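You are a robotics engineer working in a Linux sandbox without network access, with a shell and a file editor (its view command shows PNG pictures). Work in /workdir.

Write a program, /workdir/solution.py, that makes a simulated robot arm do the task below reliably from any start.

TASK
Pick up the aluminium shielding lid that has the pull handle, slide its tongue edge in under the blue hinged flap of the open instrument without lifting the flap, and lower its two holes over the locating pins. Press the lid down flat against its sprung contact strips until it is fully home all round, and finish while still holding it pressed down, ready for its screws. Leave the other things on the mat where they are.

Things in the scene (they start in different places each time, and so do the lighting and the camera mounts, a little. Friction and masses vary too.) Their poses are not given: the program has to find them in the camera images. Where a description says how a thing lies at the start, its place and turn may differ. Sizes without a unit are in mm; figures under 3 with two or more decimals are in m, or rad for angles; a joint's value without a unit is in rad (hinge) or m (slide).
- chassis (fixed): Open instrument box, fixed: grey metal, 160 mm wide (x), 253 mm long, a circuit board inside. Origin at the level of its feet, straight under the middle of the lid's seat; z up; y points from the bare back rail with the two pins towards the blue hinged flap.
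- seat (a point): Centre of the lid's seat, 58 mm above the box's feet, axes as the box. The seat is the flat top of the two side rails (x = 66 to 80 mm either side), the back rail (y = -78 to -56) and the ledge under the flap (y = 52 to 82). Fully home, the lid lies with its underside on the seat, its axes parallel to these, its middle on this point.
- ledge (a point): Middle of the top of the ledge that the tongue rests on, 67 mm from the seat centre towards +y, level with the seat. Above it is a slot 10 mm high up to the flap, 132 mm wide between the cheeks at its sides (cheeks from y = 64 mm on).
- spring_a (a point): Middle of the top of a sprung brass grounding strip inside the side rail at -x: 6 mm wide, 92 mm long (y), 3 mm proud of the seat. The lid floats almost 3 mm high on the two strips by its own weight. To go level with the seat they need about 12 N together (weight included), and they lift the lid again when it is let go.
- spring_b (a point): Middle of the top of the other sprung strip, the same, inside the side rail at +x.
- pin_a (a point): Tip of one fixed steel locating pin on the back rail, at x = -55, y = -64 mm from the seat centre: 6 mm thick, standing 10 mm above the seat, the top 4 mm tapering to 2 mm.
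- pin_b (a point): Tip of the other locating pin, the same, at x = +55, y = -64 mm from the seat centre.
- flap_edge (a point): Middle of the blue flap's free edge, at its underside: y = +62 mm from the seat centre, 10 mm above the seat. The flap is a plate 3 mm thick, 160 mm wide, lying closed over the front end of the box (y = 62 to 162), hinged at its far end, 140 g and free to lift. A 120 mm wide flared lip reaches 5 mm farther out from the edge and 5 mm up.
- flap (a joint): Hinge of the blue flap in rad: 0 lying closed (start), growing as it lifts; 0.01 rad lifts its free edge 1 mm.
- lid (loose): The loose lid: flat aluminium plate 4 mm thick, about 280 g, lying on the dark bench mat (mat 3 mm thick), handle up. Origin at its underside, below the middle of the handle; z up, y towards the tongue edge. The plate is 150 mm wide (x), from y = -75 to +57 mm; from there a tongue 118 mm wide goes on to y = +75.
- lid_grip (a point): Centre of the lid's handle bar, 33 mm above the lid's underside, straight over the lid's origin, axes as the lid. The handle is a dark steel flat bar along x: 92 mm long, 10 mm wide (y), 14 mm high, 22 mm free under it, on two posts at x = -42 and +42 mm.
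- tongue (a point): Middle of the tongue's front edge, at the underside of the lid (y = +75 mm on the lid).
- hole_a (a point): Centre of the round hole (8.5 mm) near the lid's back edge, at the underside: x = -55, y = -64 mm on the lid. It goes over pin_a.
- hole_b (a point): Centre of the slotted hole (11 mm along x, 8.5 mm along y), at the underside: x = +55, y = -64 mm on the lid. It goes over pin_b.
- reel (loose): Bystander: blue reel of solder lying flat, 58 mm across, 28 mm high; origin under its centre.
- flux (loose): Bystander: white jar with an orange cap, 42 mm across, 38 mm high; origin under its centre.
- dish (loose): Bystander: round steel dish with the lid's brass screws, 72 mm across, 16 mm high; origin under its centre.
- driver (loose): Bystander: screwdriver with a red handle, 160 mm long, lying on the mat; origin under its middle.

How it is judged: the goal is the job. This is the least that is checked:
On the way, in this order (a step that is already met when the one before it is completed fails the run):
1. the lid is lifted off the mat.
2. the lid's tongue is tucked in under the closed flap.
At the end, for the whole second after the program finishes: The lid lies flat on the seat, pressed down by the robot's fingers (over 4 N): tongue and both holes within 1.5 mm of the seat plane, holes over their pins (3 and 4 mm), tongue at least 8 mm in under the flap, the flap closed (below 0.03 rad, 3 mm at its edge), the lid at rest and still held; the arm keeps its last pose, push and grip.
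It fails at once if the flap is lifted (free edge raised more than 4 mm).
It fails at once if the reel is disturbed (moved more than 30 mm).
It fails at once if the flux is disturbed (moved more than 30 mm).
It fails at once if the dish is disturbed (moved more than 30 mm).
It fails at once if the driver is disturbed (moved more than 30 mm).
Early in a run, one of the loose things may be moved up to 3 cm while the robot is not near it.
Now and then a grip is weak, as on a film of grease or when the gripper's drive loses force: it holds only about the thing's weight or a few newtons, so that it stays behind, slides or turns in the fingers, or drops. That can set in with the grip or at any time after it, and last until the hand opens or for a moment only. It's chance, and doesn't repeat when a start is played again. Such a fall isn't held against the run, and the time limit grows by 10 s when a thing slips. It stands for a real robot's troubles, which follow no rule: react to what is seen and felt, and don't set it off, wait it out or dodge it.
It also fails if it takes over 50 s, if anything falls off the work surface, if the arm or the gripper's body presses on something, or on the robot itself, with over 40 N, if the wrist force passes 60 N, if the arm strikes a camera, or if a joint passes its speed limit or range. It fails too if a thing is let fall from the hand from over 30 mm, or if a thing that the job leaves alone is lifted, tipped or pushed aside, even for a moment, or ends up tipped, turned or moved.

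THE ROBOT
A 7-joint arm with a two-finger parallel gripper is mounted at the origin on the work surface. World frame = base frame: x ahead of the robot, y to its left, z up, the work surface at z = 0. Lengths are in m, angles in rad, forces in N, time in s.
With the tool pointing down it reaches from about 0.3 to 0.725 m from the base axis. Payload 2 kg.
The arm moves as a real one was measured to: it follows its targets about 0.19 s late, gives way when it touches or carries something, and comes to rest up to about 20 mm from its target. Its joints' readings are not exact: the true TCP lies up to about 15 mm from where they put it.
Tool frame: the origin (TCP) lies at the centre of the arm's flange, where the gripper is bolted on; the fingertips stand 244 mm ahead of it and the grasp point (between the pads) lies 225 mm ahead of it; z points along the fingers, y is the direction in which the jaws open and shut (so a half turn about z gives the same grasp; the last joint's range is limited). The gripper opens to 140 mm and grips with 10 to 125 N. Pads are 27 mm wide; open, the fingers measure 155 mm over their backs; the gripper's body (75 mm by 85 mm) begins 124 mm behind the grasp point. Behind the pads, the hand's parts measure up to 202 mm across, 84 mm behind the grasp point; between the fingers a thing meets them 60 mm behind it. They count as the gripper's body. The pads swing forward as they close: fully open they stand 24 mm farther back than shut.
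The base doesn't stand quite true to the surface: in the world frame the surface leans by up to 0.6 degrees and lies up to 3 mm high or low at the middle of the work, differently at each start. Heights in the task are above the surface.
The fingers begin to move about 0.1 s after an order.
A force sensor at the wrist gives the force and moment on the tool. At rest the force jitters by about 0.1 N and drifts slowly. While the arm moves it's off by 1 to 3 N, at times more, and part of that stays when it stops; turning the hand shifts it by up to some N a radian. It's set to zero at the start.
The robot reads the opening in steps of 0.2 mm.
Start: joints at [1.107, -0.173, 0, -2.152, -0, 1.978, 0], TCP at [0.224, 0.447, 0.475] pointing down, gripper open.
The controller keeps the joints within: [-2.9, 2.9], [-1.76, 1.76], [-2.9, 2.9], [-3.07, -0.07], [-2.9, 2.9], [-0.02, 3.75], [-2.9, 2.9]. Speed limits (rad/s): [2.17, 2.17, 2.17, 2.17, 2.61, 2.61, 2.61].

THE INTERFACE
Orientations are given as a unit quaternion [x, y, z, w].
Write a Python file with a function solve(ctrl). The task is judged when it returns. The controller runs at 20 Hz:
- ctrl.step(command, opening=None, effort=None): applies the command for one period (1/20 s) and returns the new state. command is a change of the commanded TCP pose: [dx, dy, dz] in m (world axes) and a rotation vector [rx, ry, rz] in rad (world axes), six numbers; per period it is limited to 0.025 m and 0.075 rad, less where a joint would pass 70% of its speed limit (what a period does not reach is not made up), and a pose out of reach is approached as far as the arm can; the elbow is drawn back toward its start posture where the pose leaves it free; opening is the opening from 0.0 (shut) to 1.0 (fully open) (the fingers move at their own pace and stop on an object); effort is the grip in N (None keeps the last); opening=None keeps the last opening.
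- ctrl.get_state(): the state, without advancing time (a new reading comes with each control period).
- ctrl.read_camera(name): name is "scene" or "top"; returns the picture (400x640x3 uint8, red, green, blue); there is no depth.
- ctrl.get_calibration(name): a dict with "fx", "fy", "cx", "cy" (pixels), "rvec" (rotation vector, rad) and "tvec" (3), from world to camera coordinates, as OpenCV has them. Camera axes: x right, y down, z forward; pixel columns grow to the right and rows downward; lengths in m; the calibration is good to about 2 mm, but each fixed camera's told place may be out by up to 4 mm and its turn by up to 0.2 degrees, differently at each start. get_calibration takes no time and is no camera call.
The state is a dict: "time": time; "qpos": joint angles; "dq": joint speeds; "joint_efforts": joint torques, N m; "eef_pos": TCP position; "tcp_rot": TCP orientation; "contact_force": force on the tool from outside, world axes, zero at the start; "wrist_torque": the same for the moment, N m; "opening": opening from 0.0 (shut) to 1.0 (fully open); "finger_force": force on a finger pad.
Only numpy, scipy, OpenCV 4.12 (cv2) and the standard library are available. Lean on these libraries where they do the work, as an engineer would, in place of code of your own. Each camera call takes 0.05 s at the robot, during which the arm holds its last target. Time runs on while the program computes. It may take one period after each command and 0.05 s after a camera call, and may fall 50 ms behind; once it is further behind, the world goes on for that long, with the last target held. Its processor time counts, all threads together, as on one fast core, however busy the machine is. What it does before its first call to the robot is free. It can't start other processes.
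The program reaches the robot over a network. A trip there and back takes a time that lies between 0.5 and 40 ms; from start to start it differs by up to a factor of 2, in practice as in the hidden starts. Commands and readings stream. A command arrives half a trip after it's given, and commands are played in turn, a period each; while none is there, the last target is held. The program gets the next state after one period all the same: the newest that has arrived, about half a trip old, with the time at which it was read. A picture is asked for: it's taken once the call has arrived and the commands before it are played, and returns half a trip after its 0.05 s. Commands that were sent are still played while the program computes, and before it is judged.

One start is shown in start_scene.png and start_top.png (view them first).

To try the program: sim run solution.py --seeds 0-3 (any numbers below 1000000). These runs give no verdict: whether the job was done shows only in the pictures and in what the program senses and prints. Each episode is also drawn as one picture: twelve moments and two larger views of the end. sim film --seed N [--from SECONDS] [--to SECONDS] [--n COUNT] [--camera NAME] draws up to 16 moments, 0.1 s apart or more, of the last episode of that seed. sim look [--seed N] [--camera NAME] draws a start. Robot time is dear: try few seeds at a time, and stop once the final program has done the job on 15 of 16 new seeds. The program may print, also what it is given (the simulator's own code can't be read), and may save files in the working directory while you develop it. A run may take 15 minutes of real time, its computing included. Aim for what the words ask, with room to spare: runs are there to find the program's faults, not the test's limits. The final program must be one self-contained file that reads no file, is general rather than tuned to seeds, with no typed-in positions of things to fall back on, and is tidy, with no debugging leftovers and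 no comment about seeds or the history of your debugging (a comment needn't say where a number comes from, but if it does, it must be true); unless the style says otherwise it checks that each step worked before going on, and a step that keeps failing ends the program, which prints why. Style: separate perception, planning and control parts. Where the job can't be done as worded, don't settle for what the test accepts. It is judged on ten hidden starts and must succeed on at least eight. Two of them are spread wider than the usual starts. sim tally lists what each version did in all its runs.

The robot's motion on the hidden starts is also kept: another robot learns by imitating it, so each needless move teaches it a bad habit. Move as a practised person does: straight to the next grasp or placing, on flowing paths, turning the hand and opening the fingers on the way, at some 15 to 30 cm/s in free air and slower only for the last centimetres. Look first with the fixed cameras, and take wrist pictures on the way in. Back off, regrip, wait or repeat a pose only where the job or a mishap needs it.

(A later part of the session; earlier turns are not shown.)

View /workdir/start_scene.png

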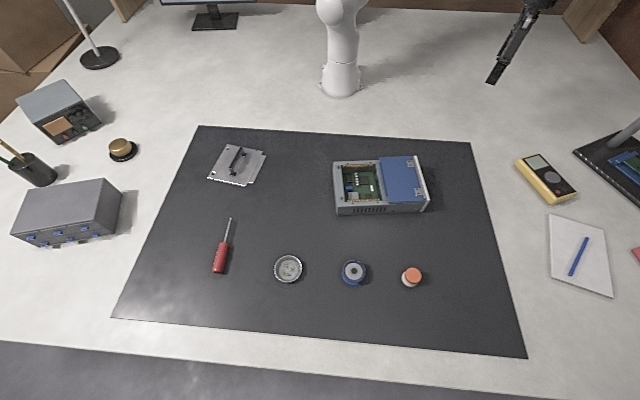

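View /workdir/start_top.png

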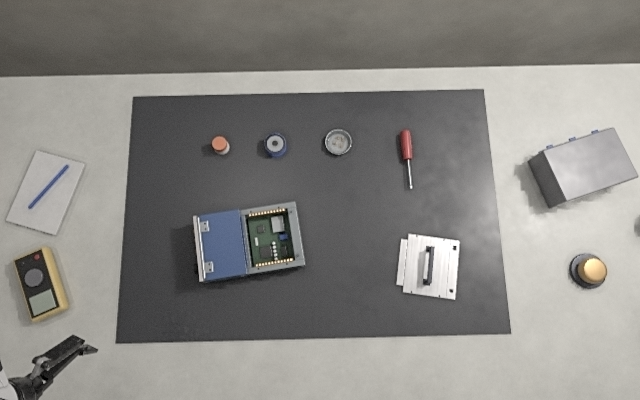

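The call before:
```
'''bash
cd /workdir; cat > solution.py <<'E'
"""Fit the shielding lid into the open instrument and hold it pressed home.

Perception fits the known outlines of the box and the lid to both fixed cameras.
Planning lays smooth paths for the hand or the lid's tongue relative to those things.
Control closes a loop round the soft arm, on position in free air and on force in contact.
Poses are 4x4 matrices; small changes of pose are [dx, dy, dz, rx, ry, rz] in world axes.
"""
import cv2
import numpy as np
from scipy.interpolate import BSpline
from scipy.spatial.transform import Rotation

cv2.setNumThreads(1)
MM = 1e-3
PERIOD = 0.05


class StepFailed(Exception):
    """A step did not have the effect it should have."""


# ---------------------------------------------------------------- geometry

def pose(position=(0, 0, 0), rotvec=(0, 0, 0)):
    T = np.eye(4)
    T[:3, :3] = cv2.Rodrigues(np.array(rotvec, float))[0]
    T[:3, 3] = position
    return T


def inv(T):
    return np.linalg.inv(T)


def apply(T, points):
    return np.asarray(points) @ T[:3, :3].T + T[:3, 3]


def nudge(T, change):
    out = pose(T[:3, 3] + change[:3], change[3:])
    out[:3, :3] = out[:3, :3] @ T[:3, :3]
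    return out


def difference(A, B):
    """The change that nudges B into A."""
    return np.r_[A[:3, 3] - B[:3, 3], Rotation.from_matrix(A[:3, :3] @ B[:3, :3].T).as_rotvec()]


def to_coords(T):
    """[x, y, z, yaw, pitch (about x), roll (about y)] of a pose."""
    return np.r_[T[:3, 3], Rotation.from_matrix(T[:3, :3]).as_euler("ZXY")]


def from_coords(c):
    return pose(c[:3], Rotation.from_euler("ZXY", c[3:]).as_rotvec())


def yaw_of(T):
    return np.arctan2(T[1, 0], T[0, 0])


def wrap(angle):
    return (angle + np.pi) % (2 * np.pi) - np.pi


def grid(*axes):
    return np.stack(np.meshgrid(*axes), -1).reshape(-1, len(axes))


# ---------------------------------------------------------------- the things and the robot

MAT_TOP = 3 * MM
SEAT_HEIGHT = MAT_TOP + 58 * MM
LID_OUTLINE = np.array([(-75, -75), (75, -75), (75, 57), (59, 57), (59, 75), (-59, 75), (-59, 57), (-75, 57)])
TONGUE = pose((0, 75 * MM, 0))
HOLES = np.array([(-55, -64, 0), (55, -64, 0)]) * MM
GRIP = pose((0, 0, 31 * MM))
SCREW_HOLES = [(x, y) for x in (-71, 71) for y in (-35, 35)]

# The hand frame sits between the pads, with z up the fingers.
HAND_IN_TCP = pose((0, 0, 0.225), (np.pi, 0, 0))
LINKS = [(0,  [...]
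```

```text
0 [ 0.533 -0.02   0.061 -0.293] [ 0.52  -0.359  0.003  1.496] [np.float64(0.81), np.float64(0.7), np.float64(0.89), np.float64(0.82)] 0.16
1 [ 0.495  0.16   0.061 -0.254] [ 0.55  -0.216  0.003  0.338] [np.float64(0.82), np.float64(0.72), np.float64(0.89), np.float64(0.73)] 0.15
2 [ 0.501  0.052  0.061 -0.246] [ 0.611 -0.253  0.003 -0.969] [np.float64(0.79), np.float64(0.76), np.float64(0.88), np.float64(0.72)] 0.13
3 [0.541 0.11  0.061 0.05 ] [ 0.508 -0.242  0.003 -0.664] [np.float64(0.84), np.float64(0.8), np.float64(0.84), np.float64(0.78)] 0.1
4 [0.537 0.061 0.061 0.269] [ 0.55  -0.286  0.003  2.618] [np.float64(0.81), np.float64(0.75), np.float64(0.87), np.float64(0.84)] 0.11
5 [ 0.493 -0.014  0.061 -0.164] [ 0.49  -0.339  0.003 -2.804] [np.float64(0.85), np.float64(0.76), np.float64(0.88), np.float64(0.85)] 0.12
6 [ 0.506  0.043  0.061 -0.076] [ 0.521 -0.319  0.003  2.185] [np.float64(0.71), np.float64(0.7), np.float64(0.87), np.float64(0.81)] 0.12
7 [ 0.615  0.05   0.061 -0.131] [ 0.441 -0.397  0.003 -1.713] [np.float64(0.87), np.float64(0.8), np.float64(0.85), np.float64(0.79)] 0.15
8 [0.555 0.205 0.061 0.168] [ 0.489 -0.412  0.003 -1.385] [np.float64(0.7), np.float64(0.78), np.float64(0.85), np.float64(0.8)] 0.12
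9 [ 0.621 -0.044  0.061  0.165] [ 0.508 -0.241  0.003  0.337] [np.float64(0.78), np.float64(0.74), np.float64(0.86), np.float64(0.84)] 0.19
10 [ 0.638  0.083  0.061 -0.214] [ 0.451 -0.377  0.003  1.214] [np.float64(0.83), np.float64(0.79), np.float64(0.85), np.float64(0.79)] 0.15
11 [ 0.573  0.037  0.061 -0.282] [ 4.520e-01 -3.290e-01  3.000e-03 -3.113e+00] [np.float64(0.65), np.float64(0.85), np.float64(0.87), np.float64(0.77)] 0.13
seed 3: ran (12.54 s, 0.1 s of it while the program computed)
  peaks (forces smoothed over 0.04 s; joint_speed as a share of its limit): {'wrist_N': 32.48, 'joint_speed': 0.4}
  printed:
    7.67 carry exp [ 0.7 50.4 12.9  1.3 -9.0  0.2] seen [ 6.9 58.4  3.5  3.2 -9.6  1.0] 0.8 F [-0.6  0.1 -4.7] M [ 4.6  1.5 -0.1] cpu 54
    9.41 tuck exp [ 1.7 61.5  2.8 -0.1 -9.8 -0.1] seen [  9.8  55.9  11.8  -0.5 -10.8  -0.8] 0.8 F [  4.1 -16.6   4.7] M [-22.6  -3.8   2.2] cpu 33
    9.59 lower exp [  9.8  56.0  11.8  -0.5 -10.8  -0.8] seen [  9.9  55.9  12.0  -0.5 -10.9  -0.9] 0.8 F [  4.1 -17.2   4.7] M [-23.2  -3.9   2.1] cpu 31
    11.23 lower exp [ 4.1 78.5 -3.8 -0.6 -9.1 -1.2] seen [ 3.0 80.6 -4.4 -0.3 -8.1 -0.9] 0.63 F [-1.5 -4.3 10.5] M [-1.3  4.5  3.3] cpu 39
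    log 0 matches [0.84, 0.79, 0.84, 0.8, 0.8, 0.8, 0.63] [('pick', 0.3), ('carry', 5.0), ('tuck', 7.7), ('lower', 9.5)]
seed 3 drawn, picture: /workdir/pics/film_15_3.png
1 run
 0.28 pick [223.4 446.7 248.2  63.4   0.0   0.2] e [ -0.0   0.0  -0.0  -0.0   0.0  -0.0] W [ -0.1  -0.1  -0.1   0.2  -0.2   0.0] 140.0 0
 0.38 pick [223.4 446.7 248.2  63.4   0.0   0.2] e [  0.7  -1.7  -0.1  -0.0   0.0  -0.2] W [ -0.1   0.2  -0.1  -0.4  -0.3   0.0] 134.1 0
 0.48 pick [224.4 445.1 247.2  63.3   0.0   0.3] e [  3.2  -8.6   0.3   0.1  -0.1  -1.3] W [ -0.7   0.4   0.2   0.5  -0.7   0.1] 109.4 0
 0.58 pick [228.9 437.3 243.9  62.2   0.1   0.8] e [  3.1 -11.5   2.7   0.4  -0.4  -1.8] W [ -1.6   2.3  -0.2  -2.7  -2.5   0.2] 84.4 0
 0.68 pick [238.1 420.5 240.7  59.6   0.3   1.2] e [  0.5 -10.6   4.6   0.7  -0.8  -1.6] W [ -0.7   1.7  -0.8  -1.9  -0.9   0.2] 60.2 0
 0.78 pick [251.2 396.4 240.2  56.1   0.5   1.3] e [ -4.1  -7.0   3.5   0.7  -1.1  -1.1] W [ -0.5   1.1  -1.9  -1.1  -1.3   0.2] 58.8 0
 0.88 pick [265.2 368.1 242.7  52.0   0.5   1.0] e [ -7.9  -3.5  -0.9   0.4  -0.9  -0.7] W [  0.8   1.0  -0.4  -1.9   1.0   0.0] 58.8 0
 0.98 pick [276.0 338.1 244.8  47.8   0.4   0.6] e [ -8.0   0.7  -5.1   0.0  -0.6  -0.3] W [  1.0   0.0   0.2  -0.2   1.3   0.1] 58.8 0
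 1.08 pick [282.4 308.0 243.0  43.6   0.4   0.4] e [ -3.8   5.0  -5.4  -0.1  -0.5   0.1] W [  0.1  -1.1  -0.5   1.8   0.4   0.0] 58.8 0
 1.18 pick [288.4 280.0 236.7  39.5   0.3   0.4] e [  0.9   7.2  -1.1  -0.1  -0.4   0.4] W [ -0.6  -1.1  -0.4   1.9  -0.2  -0.0] 58.8 0
 1.28 pick [297.7 253.7 229.0  35.5   0.2   0.3] e [  2.3   7.7   4.5  -0.0  -0.3   0.6] W [ -0.4  -0.3  -1.2   0.7   0.3  -0.0] 58.8 0
 1.38 pick [310.7 227.6 224.6  31.6   0.1   0.4] e [ -0.1   7.9   6.9   0.0  -0.3   0.8] W [ -0.7  -0.5  -0.7   0.9  -0.7   0.0] 58.8 0
 1.48 pick [326.6 202.1 225.5  27.5   0.3   0.1] e [ -5.3   7.6   3.9  -0.2  -0.1   1.0] W [  0.9  -0.2  -1.6   0.5   2.4  -0.0] 58.8 0
 1.58 pick [342.3 176.5 228.7  23.5   0.4  -0.4] e [-10.4   7.4  -1.5  -0.6   0.3   1.2] W [ -0.1  -0.4   0.8   1.0  -0.5  -0.0] 58.8 0
 1.68 pick [353.4 149.3 229.5  19.5   0.5  -0.7] e [-10.8   8.8  -4.5  -0.8   0.6   1.4] W [  1.7  -0.1   1.2   0.2   3.8   0.0] 58.8 0
 1.78 pick [358.7 120.5 225.1  15.6   0.4  -0.3] e [ -5.5  11.8  -2.3  -0.5   0.3   1.5] W [  0.5  -0.5  -0.1   0.7   1.3   0.0] 58.8 0
 1.88 pick [362.4  92.8 218.1  11.7   0.3   0.2] e [  1.5  13.8   2.4  -0.3  -0.2   1.6] W [ -0.4  -1.3  -2.3   2.2   0.3   0.0] 58.8 0
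 1.98 pick [369.7  68.5 214.0   7.9   0.5   0.1] e [  4.8  12.3   4.2  -0.5  -0.0   1.5] W [  0.3  -0.8  -0.5   1.1   1.9  -0.0] 58.8 0
 2.08 pick [380.9  46.0 212.8   4.2   0.9  -0.5] e [  4.3   8.9   3.0  -1.0   0.5   1.5] W [ -1.2  -0.0  -0.6  -0.1  -1.1  -0.1] 58.8 0
 2.18 pick [394.3  22.0 213.9   0.4   1.1  -0.9] e [  1.5   7.1  -0.6  -1.1   0.9   1.5] W [ -0.3  -0.2  -0.6   0.6   0.6   0.0] 58.8 0
 2.28 pick [408.3  -4.8 214.1  -3.6   1.0  -1.0] e [ -1.8   8.2  -3.4  -1.0   1.1   1.7] W [  0.6  -0.1   0.6   0.4   2.4  -0.1] 58.8 0
 2.38 pick [421.1 -33.7 210.6  -7.5   0.6  -0.8] e [ -4.0  11.4  -2.7  -0.5   1.0   1.8] W [ -0.2  -0.1   1.3   0.2   0.4  -0.1] 58.8 0
 2.48 pick [431.6 -63.2 203.4 -11.2  -0.0  -0.6] e [ -3.9  15.1   1.5   0.2   0.6   1.7] W [ -0.1  -1.5  -0.5   3.3   0.6  -0.0] 58.8 0
 2.58 pick [440.3 -90.4 196.0 -14.9  -0.7  -0.3] e [ -2.0  16.6   5.6   0.7   0.2   1.6] W [  0.4  -1.2  -2.1   2.3   1.7  -0.0] 58.8 0
 2.68 pick [449.5 -113.2 192.1 -18.7  -0.6  -0.0] e [ -0.5  13.8   5.9   0.6  -0.1   1.6] W [ -0.1  -0.7  -2.1   1.8   1.1  -0.1] 58.8 0
 2.78 pick [461.1 -134.8 192.5 -22.6  -0.2  -0.0] e [ -1.5   9.8   1.2   0.2  -0.0   1.7] W [ -0.1  -1.1  -0.6   3.2   0.9  -0.1] 58.8 0
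 2.88 pick [474.2 -158.7 193.7 -26.5   0.2  -0.3] e [ -4.1   8.3  -5.1  -0.1   0.4   1.9] W [ -0.1  -0.8   0.3   2.6   0.6  -0.0] 58.8 0
 2.98 pick [486.4 -185.5 190.0 -30.5   0.5  -0.6] e [ -6.0   9.9  -7.8  -0.1   0.8   2.2] W [  0.2  -0.9   1.0   2.3   1.3  -0.1] 58.8 0
 3.08 pick [496.1 -212.9 178.1 -34.5   0.4  -0.6] e [ -5.5  12.6  -4.6   0.0   0.7   2.6] W [ -1.5  -1.3   0.3   2.8  -2.3  -0.1] 58.8 0
 3.18 pick [503.8 -238.0 159.6 -38.2   0.0  -0.3] e [ -3.7  14.8   1.2   0.2   0.3   2.9] W [ -0.6  -1.3  -0.0   2.4  -0.2  -0.1] 58.8 0
 3.28 pick [510.8 -259.1 137.1 -41.1  -0.5  -0.1] e [ -4.1  19.8   2.2   0.5  -0.2   3.5] W [  0.9  -2.9   0.5   4.7   2.9  -0.3] 58.8 0
 3.38 pick [517.1 -270.3 110.0 -42.7  -1.0  -0.1] e [ -9.4  28.6   1.7   0.9  -0.6   4.6] W [ -0.2  -4.2   0.9   6.7  -0.2  -0.4] 58.8 0
 3.48 pick [521.3 -267.5  77.8 -42.4  -1.3  -0.1] e [-13.6  25.8   8.5   1.0  -0.8   4.3] W [  1.0  -2.4   0.5   3.8   1.6  -0.2] 58.8 0
 3.58 pick [520.5 -255.7  45.0 -41.2  -1.3   0.2] e [-12.8  14.0  20.9   0.9  -1.0   3.2] W [  0.0  -0.4  -1.9   2.1  -0.4  -0.1] 58.8 0
 3.68 pick [519.0 -248.1  28.9 -40.4  -1.1   0.1] e [-11.3   6.4  21.7   0.7  -0.8   2.3] W [ -0.6   0.8   1.6   1.7   3.1   0.5] 58.8 0
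 3.78 pick [516.9 -250.7  31.4 -40.2  -0.6   0.1] e [ -9.2   9.0   8.8   0.5  -0.4   2.2] W [  0.1  -0.1  -0.0   2.1   1.0  -0.0] 58.8 0
 3.88 pick [512.2 -257.6  31.4 -40.3  -0.4   0.1] e [ -4.5  15.9   3.5   0.2  -0.4   2.2] W [ -0.1  -1.4   0.8   2.7   0.6  -0.1] 58.8 0
 3.98 pick [508.3 -260.3  27.6 -40.2  -0.2   0.2] e [ -0.6  18.6   6.4   0.0  -0.2   2.1] W [ -0.5  -2.4   0.7   4.7  -1.1  -0.2] 58.8 1
 4.08 pick [510.2 -257.0  27.2 -39.9   0.2  -0.1] e [ -2.4  15.3   6.8  -0.0   0.2   1.8] W [ -2.1  -3.8   5.2   0.1   0.6  -0.3] 58.8 3
 4.18 pick [513.5 -249.7  27.5 -39.1   0.4  -0.1] e [ -5.8   8.0   6.5  -0.2   0.3   1.1] W [ -0.2  -1.5   1.1   0.5   2.6  -0.1] 58.8 1
 4.28 pick [515.8 -243.5  27.6 -38.3   0.4  -0.1] e [ -8.1   1.8   6.4  -0.3   0.3   0.2] W [  0.4  -0.8   0.8  -0.3   1.8  -0.2] 58.8 1
 4.38 pick [515.0 -242.0  27.7 -37.9   0.3   0.0] e [ -7.2   0.3   6.3  -0.3   0.2  -0.2] W [  0.5  -0.5  -0.5   2.5  -0.2  -0.1] 58.8 0
 4.48 pick [511.5 -244.4  27.8 -37.9   0.2   0.1] e [ -3.8   2.7   6.2  -0.2   0.1  -0.1] W [  0.2  -0.1  -0.6   1.6   0.6  -0.2] 58.8 0
 4.58 pick [508.9 -247.7  29.4 -38.2   0.3   0.0] e [ -1.2   6.0   4.6  -0.3   0.1   0.2] W [ -0.2  -0.8   0.1   3.0   0.0   0.1] 40.6 0
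 4.68 pick [508.6 -249.0  30.8 -38.2   0.4  -0.0] e [ -0.9   7.3   3.2  -0.3   0.3   0.2] W [ -0.0  -0.9  -0.3   2.6   0.4   0.1] 15.7 0
 4.78 pick [509.4 -247.6  31.3 -38.0   0.4  -0.1] e [ -1.6   5.9   2.7  -0.3   0.3  -0.0] W [  0.0  -1.8  -1.3   1.6   1.2  -0.2] 6.6 100
 4.88 pick [510.0 -246.0  31.2 -37.7   0.4  -0.1] e [ -2.3   4.3   2.8  -0.3   0.3  -0.4] W [ -0.6  -1.5   2.9   0.0   1.4  -0.3] 6.6 101
 4.98 carry [  0.6 -296.6 -60.3 -40.5   0.4  -0.0] e [ -2.4   3.9   2.8  -0.3   0.3  -0.4] W [ -0.1  -1.2   2.1   0.4   0.5  -0.2] 6.6 101
 5.08 carry [  0.6 -296.6 -60.2 -40.5   0.5  -0.0] e [ -2.4   3.9   2.8  -0.4   0.3  -0.4] W [  0.8  -1.3   1.4   1.4   0.5   0.1] 6.6 101
 5.18 carry [  0.6 -296.8 -60.1 -40.6   0.4  -0.0] e [ -2.3   4.0   5.2  -0.3   0.3  -0.3] W [  0.2  -1.0  -1.7   1.3   0.2   0.1] 6.6 100
 5.28 carry [  0.8 -297.1 -59.6 -40.6   0.2  -0.1] e [ -2.4   4.1  11.9  -0.1   0.2  -0.3] W [  0.1  -1.1  -4.9   2.6   1.2  -0.1] 6.6 100
 5.38 carry [ -0.0 -296.0 -54.0 -40.7  -0.1  -0.0] e [ -1.6   3.1  18.5   0.1  -0.0  -0.2] W [  0.7  -1.5  -5.8   3.3   2.5  -0.1] 6.6 100
 5.48 carry [ -1.8 -292.9 -36.4 -40.6  -0.2   0.3] e [  0.1   0.5  18.3  -0.1  -0.4  -0.2] W [ -0.7  -0.9  -6.5   2.7   0.4  -0.1] 6.6 100
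 5.58 carry [ -1.0 -289.9  -4.8 -40.5   0.1   0.5] e [ -0.5  -0.7   9.4  -0.4  -0.3  -0.2] W [ -0.0  -1.1  -5.5   2.9   1.5  -0.1] 6.6 100
 5.68 carry [  1.8 -286.7  34.5 -39.9   0.4   0.1] e [ -2.5   4.0  -3.5  -0.6   0.4   0.3] W [ -0.5  -2.6  -2.0   3.9   0.1  -0.3] 6.6 100
 5.78 carry [  3.4 -276.2  67.7 -38.3   0.4  -0.7] e [ -2.5  16.1 -19.9  -0.6   1.3   1.3] W [  0.0  -5.1   0.5   6.6   1.3  -0.3] 6.6 100
 5.88 carry [  3.8 -250.2  82.2 -35.1  -0.3  -1.1] e [ -2.0  19.6 -29.7  -0.5   1.6   1.7] W [ -1.7  -3.2   1.9   2.8  -1.4  -0.3] 6.6 100
 5.98 carry [  0.8 -208.8  72.6 -30.6  -1.6  -0.2] e [  0.3   9.1 -20.2  -0.6   0.6   1.0] W [ -0.2  -2.1  -0.0   3.7  -0.0  -0.1] 6.6 100
 6.08 carry [ -5.1 -161.2  49.2 -25.8  -3.1   1.2] e [  5.0  -7.6   1.8  -0.6  -1.0   0.1] W [  0.0  -1.0  -4.9   4.1   0.6  -0.1] 6.6 100
 6.18 carry [ -9.5 -118.7  30.2 -21.0  -4.3   2.2] e [  8.1 -20.0  19.2  -0.4  -2.2  -0.6] W [  0.3   1.2  -7.5   3.4   1.7  -0.2] 6.6 100
 6.28 carry [ -8.1 -90.7  29.3 -16.8  -5.2   2.0] e [  5.9 -18.9  18.8  -0.2  -2.0  -0.7] W [ -1.1   1.9  -6.8   1.5   0.4   0.1] 6.6 100
 6.38 carry [  2.3 -75.1  44.0 -13.8  -5.8   0.2] e [ -3.5  -6.6   2.7   0.0  -0.2   0.2] W [  1.0  -0.6  -4.2   3.5   1.8  -0.2] 6.6 100
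 6.48 carry [  9.2 -58.7  60.6 -10.6  -6.5  -1.3] e [-10.1   5.1 -16.5   0.1   1.3   0.7] W [  1.3  -3.6   0.3   7.1   1.6  -0.2] 6.6 100
 6.58 carry [  7.0 -31.2  63.7  -6.6  -7.3  -1.7] e [ -8.5   5.7 -23.6   0.1   1.7   0.2] W [  1.7  -2.3   0.9   5.8   1.3  -0.1] 6.6 100
 6.68 carry [ -6.5   4.8  49.9  -1.7  -8.2  -0.4] e [  2.4  -5.8 -15.5   0.3   0.4  -1.7] W [ -0.4   0.2  -0.9   3.1   0.7   0.2] 6.6 100
 6.78 carry [-19.5  38.9  26.3   2.2  -8.8   1.2] e [ 13.5 -21.3   1.7   0.6  -1.2  -3.4] W [ -0.2   2.8  -4.4   1.6   3.1   0.1] 6.6 100
 6.88 carry [-20.5  59.4   8.7   3.7  -9.0   1.5] e [ 14.9 -28.7  13.2   0.6  -1.4  -3.9] W [ -5.1   2.1  11.6  11.0  -5.4   1.4] 6.6 106
 6.98 carry [ -6.4  61.8  15.6   3.4  -8.8   0.2] e [  2.8 -23.7   1.3   0.2  -0.2  -3.4] W [  1.1   3.2  -3.0   3.5   1.8   0.3] 6.6 100
 7.08 carry [  5.8  50.9  22.5   1.9  -8.8  -0.7] e [ -7.3  -9.7  -8.4   0.1   0.7  -2.0] W [  2.2  -0.8  -1.5   5.1   3.3  -0.4] 6.6 100
 7.18 carry [  8.0  40.1  21.7   0.9  -8.9  -0.6] e [ -8.8   1.3  -8.0   0.3   0.7  -1.0] W [  1.1  -2.6  -1.6   6.1   2.7  -0.4] 6.6 100
 7.28 carry [  1.1  38.2  13.5   0.9  -9.0   0.3] e [ -2.5   3.4  -0.1   0.4  -0.3  -0.9] W [  0.8  -2.4  -3.0   7.0   2.5  -0.3] 6.6 100
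 7.38 carry [ -8.1  42.9   4.5   1.5  -9.1   1.4] e [  5.6  -1.1   8.9   0.6  -1.3  -1.3] W [ -0.7  -1.2  -5.0   5.3   0.8  -0.1] 6.6 100
 7.48 carry [-10.6  49.7   2.2   1.8  -9.2   1.5] e [  8.0  -7.8  11.1   0.7  -1.5  -1.6] W [ -1.0  -0.1  -4.6   4.6   0.8   0.0] 6.6 100
 7.72 tuck [ 10.6  55.7   6.8   2.9  -9.6   0.6] e [ -4.9  -6.4  -2.7   0.4   0.3  -0.9] W [  0.8  -0.6   1.5   0.6  -0.3   0.3] 6.6 100
 7.82 tuck [ 14.4  51.5  10.8   2.4  -9.6   0.1] e [ -7.9  -2.4  -6.6   0.4   0.7  -0.5] W [  0.9  -0.3   3.1   0.7   0.8   0.1] 6.6 100
 7.92 tuck [ 10.6  49.5   7.5   2.3  -9.7   0.5] e [ -4.4  -0.3  -3.5   0.5   0.3  -0.4] W [  1.4   0.0   2.1   0.4   0.4   0.1] 6.6 100
 8.02 tuck [  2.0  48.6   0.8   2.5  -9.8   1.4] e [  3.3   0.9   2.9   0.7  -0.6  -0.5] W [ -0.0  -0.2   1.0   0.5  -0.4   0.1] 6.6 100
 8.12 tuck [ -2.7  49.2  -2.5   2.7  -9.9   1.9] e [  6.9   1.6   6.0   0.9  -1.0  -0.7] W [ -0.5  -0.5   0.0   0.8  -0.3   0.1] 6.6 100
 8.22 tuck [ -0.9  52.3  -1.4   2.8  -9.7   1.6] e [  4.3   1.2   5.1   0.7  -0.8  -0.9] W [ -0.0  -0.0   0.4   0.0  -0.9   0.2] 6.6 100
 8.32 tuck [  3.3  56.8   1.1   2.4  -9.4   1.0] e [ -0.3   0.1   3.0   0.4  -0.4  -0.9] W [  0.9  -0.3   1.7   0.3   0.1  -0.2] 6.6 100
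 8.42 tuck [  5.2  58.6   2.1   1.6  -9.3   0.7] e [ -2.3   1.5   2.0   0.5  -0.2  -0.4] W [  0.1  -3.0   1.5  -2.9   0.4  -1.2] 6.6 100
 8.52 tuck [  5.6  59.4   1.7   0.8  -9.4   0.6] e [ -3.1   3.9   2.2   0.6  -0.2   0.1] W [  1.1  -4.2   2.5  -5.4   0.0  -2.1] 6.6 100
 8.62 tuck [  5.5  59.8   1.4   0.3  -9.4   0.5] e [ -3.7   6.7   2.4   0.7  -0.2   0.3] W [  2.3  -6.7   2.4  -9.8  -1.7  -0.4] 6.6 100
 8.72 tuck [  5.1  60.3   1.6   0.2  -9.4   0.3] e [ -4.4   9.6   2.1   0.7  -0.2   0.2] W [  3.0  -9.6   2.6 -13.9  -3.0   0.7] 6.6 100
 8.82 tuck [  4.1  60.7   2.0   0.0  -9.4   0.2] e [ -4.2  11.9   1.7   0.8  -0.1   0.1] W [  3.9 -12.4   2.7 -17.0  -3.1   1.2] 6.6 100
 8.92 tuck [  2.9  61.0   2.3  -0.1  -9.6   0.0] e [ -3.3  12.8   1.0   1.0   0.0   0.1] W [  4.1 -14.4   3.3 -19.5  -4.2   1.8] 6.6 100
 9.02 tuck [  1.9  61.3   2.7  -0.2  -9.7  -0.1] e [ -2.3  12.6   0.5   1.1   0.1   0.1] W [  4.7 -15.6   3.5 -21.6  -3.8   1.9] 6.6 101
 9.12 tuck [  1.6  61.4   2.8  -0.2  -9.8  -0.1] e [ -2.0  12.5   0.3   1.2   0.2   0.1] W [  4.5 -16.0   3.9 -21.6  -3.5   2.1] 6.6 101
 9.22 tuck [  1.7  61.4   2.8  -0.1  -9.8  -0.1] e [ -2.0  12.4   0.3   1.2   0.2   0.1] W [  4.1 -16.5   4.5 -22.6  -3.8   2.2] 6.6 101
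 9.46 lower [  9.8  55.9  11.8  -0.5 -10.8  -0.8] e [ -2.0  12.3   0.3   1.2   0.2   0.1] W [  4.1 -17.6   4.7 -23.7  -4.1   2.0] 6.6 101
 9.69 lower [  9.9  55.9  11.9  -0.5 -10.9  -0.9] e [ -2.0  12.2   0.2   1.2   0.2   0.1] W [  4.3 -17.8   4.9 -24.3  -3.7   2.0] 6.6 101
 9.79 lower [  9.9  55.8  11.8  -0.5 -10.9  -0.9] e [ -2.1  12.3   0.4   1.2   0.2   0.1] W [  3.9 -18.1   6.2 -24.3  -3.1   2.2] 6.6 101
 9.89 lower [ 10.0  55.5  11.3  -0.5 -10.9  -1.0] e [ -2.1  12.6   1.0   1.2   0.3   0.1] W [  3.4 -18.3   8.1 -22.3  -1.7   2.8] 6.6 101
 9.99 lower [  9.5  55.5  10.0  -0.5 -10.9  -1.0] e [ -1.6  12.7   2.3   1.2   0.3   0.1] W [  2.4 -11.1   1.8  -6.2  -0.4   1.4] 6.6 100
10.09 lower [  5.8  69.9   5.7  -0.7  -9.5  -0.9] e [  3.0  -0.6   8.3  -0.2   0.1   0.3] W [  2.2  -1.6  -1.0  -0.2   2.0  -0.4] 6.6 100
10.19 lower [  1.2  80.8   0.6  -0.0  -9.4  -0.8] e [  7.2 -11.0  13.5  -0.3   0.0  -0.3] W [  2.6 -10.9   1.6 -19.9  -4.4   0.3] 6.6 101
10.29 lower [  0.6  79.5  -0.7  -0.2  -9.4  -0.7] e [  7.9  -9.8  14.7  -0.3  -0.1  -0.2] W [  0.5  -2.3   0.4  -2.4   0.7   1.1] 6.6 100
10.39 lower [  0.9  79.4  -0.5  -0.3  -9.3  -0.7] e [  7.8  -9.7  14.7  -0.4  -0.1  -0.0] W [ -0.0  -2.4   0.8  -4.1   0.8   1.6] 6.6 100
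10.49 lower [  1.8  79.3  -0.3  -0.5  -9.2  -0.8] e [  7.1  -9.5  14.6  -0.5   0.0   0.1] W [ -0.5  -2.5   1.5  -3.5  -0.5   1.8] 6.6 100
10.59 lower [  2.6  79.4  -0.8  -0.5  -9.2  -0.9] e [  6.3  -9.6  15.1  -0.5   0.1   0.1] W [  0.0  -2.5   1.8  -4.9   0.3   1.9] 6.6 100
10.69 lower [  3.2  79.1  -2.2  -0.5  -9.2  -0.9] e [  5.8  -9.4  16.6  -0.5   0.1   0.1] W [ -0.6  -3.3   5.0  -2.1   2.5   2.7] 6.6 101
10.79 lower [  3.4  79.0  -2.4  -0.5  -9.2  -0.9] e [  5.6  -9.3  16.8  -0.5   0.1   0.1] W [ -0.8  -3.6   6.1  -3.6   2.2   2.6] 6.6 101
10.89 lower [  3.4  79.0  -2.5  -0.5  -9.2  -0.9] e [  5.6  -9.3  16.9  -0.5   0.2   0.1] W [ -0.8  -4.0   7.2  -2.9   3.1   2.8] 6.6 101
10.99 lower [  3.6  78.9  -2.9  -0.5  -9.1  -1.0] e [  5.4  -9.1  17.3  -0.5   0.2   0.1] W [ -1.1  -4.2   9.0  -2.2   4.0   3.0] 6.6 102
11.09 lower [  3.9  78.7  -3.3  -0.6  -9.1  -1.1] e [  5.2  -8.9  17.8  -0.6   0.3   0.1] W [ -1.5  -4.4  10.8  -1.2   4.8   3.3] 6.6 102
```

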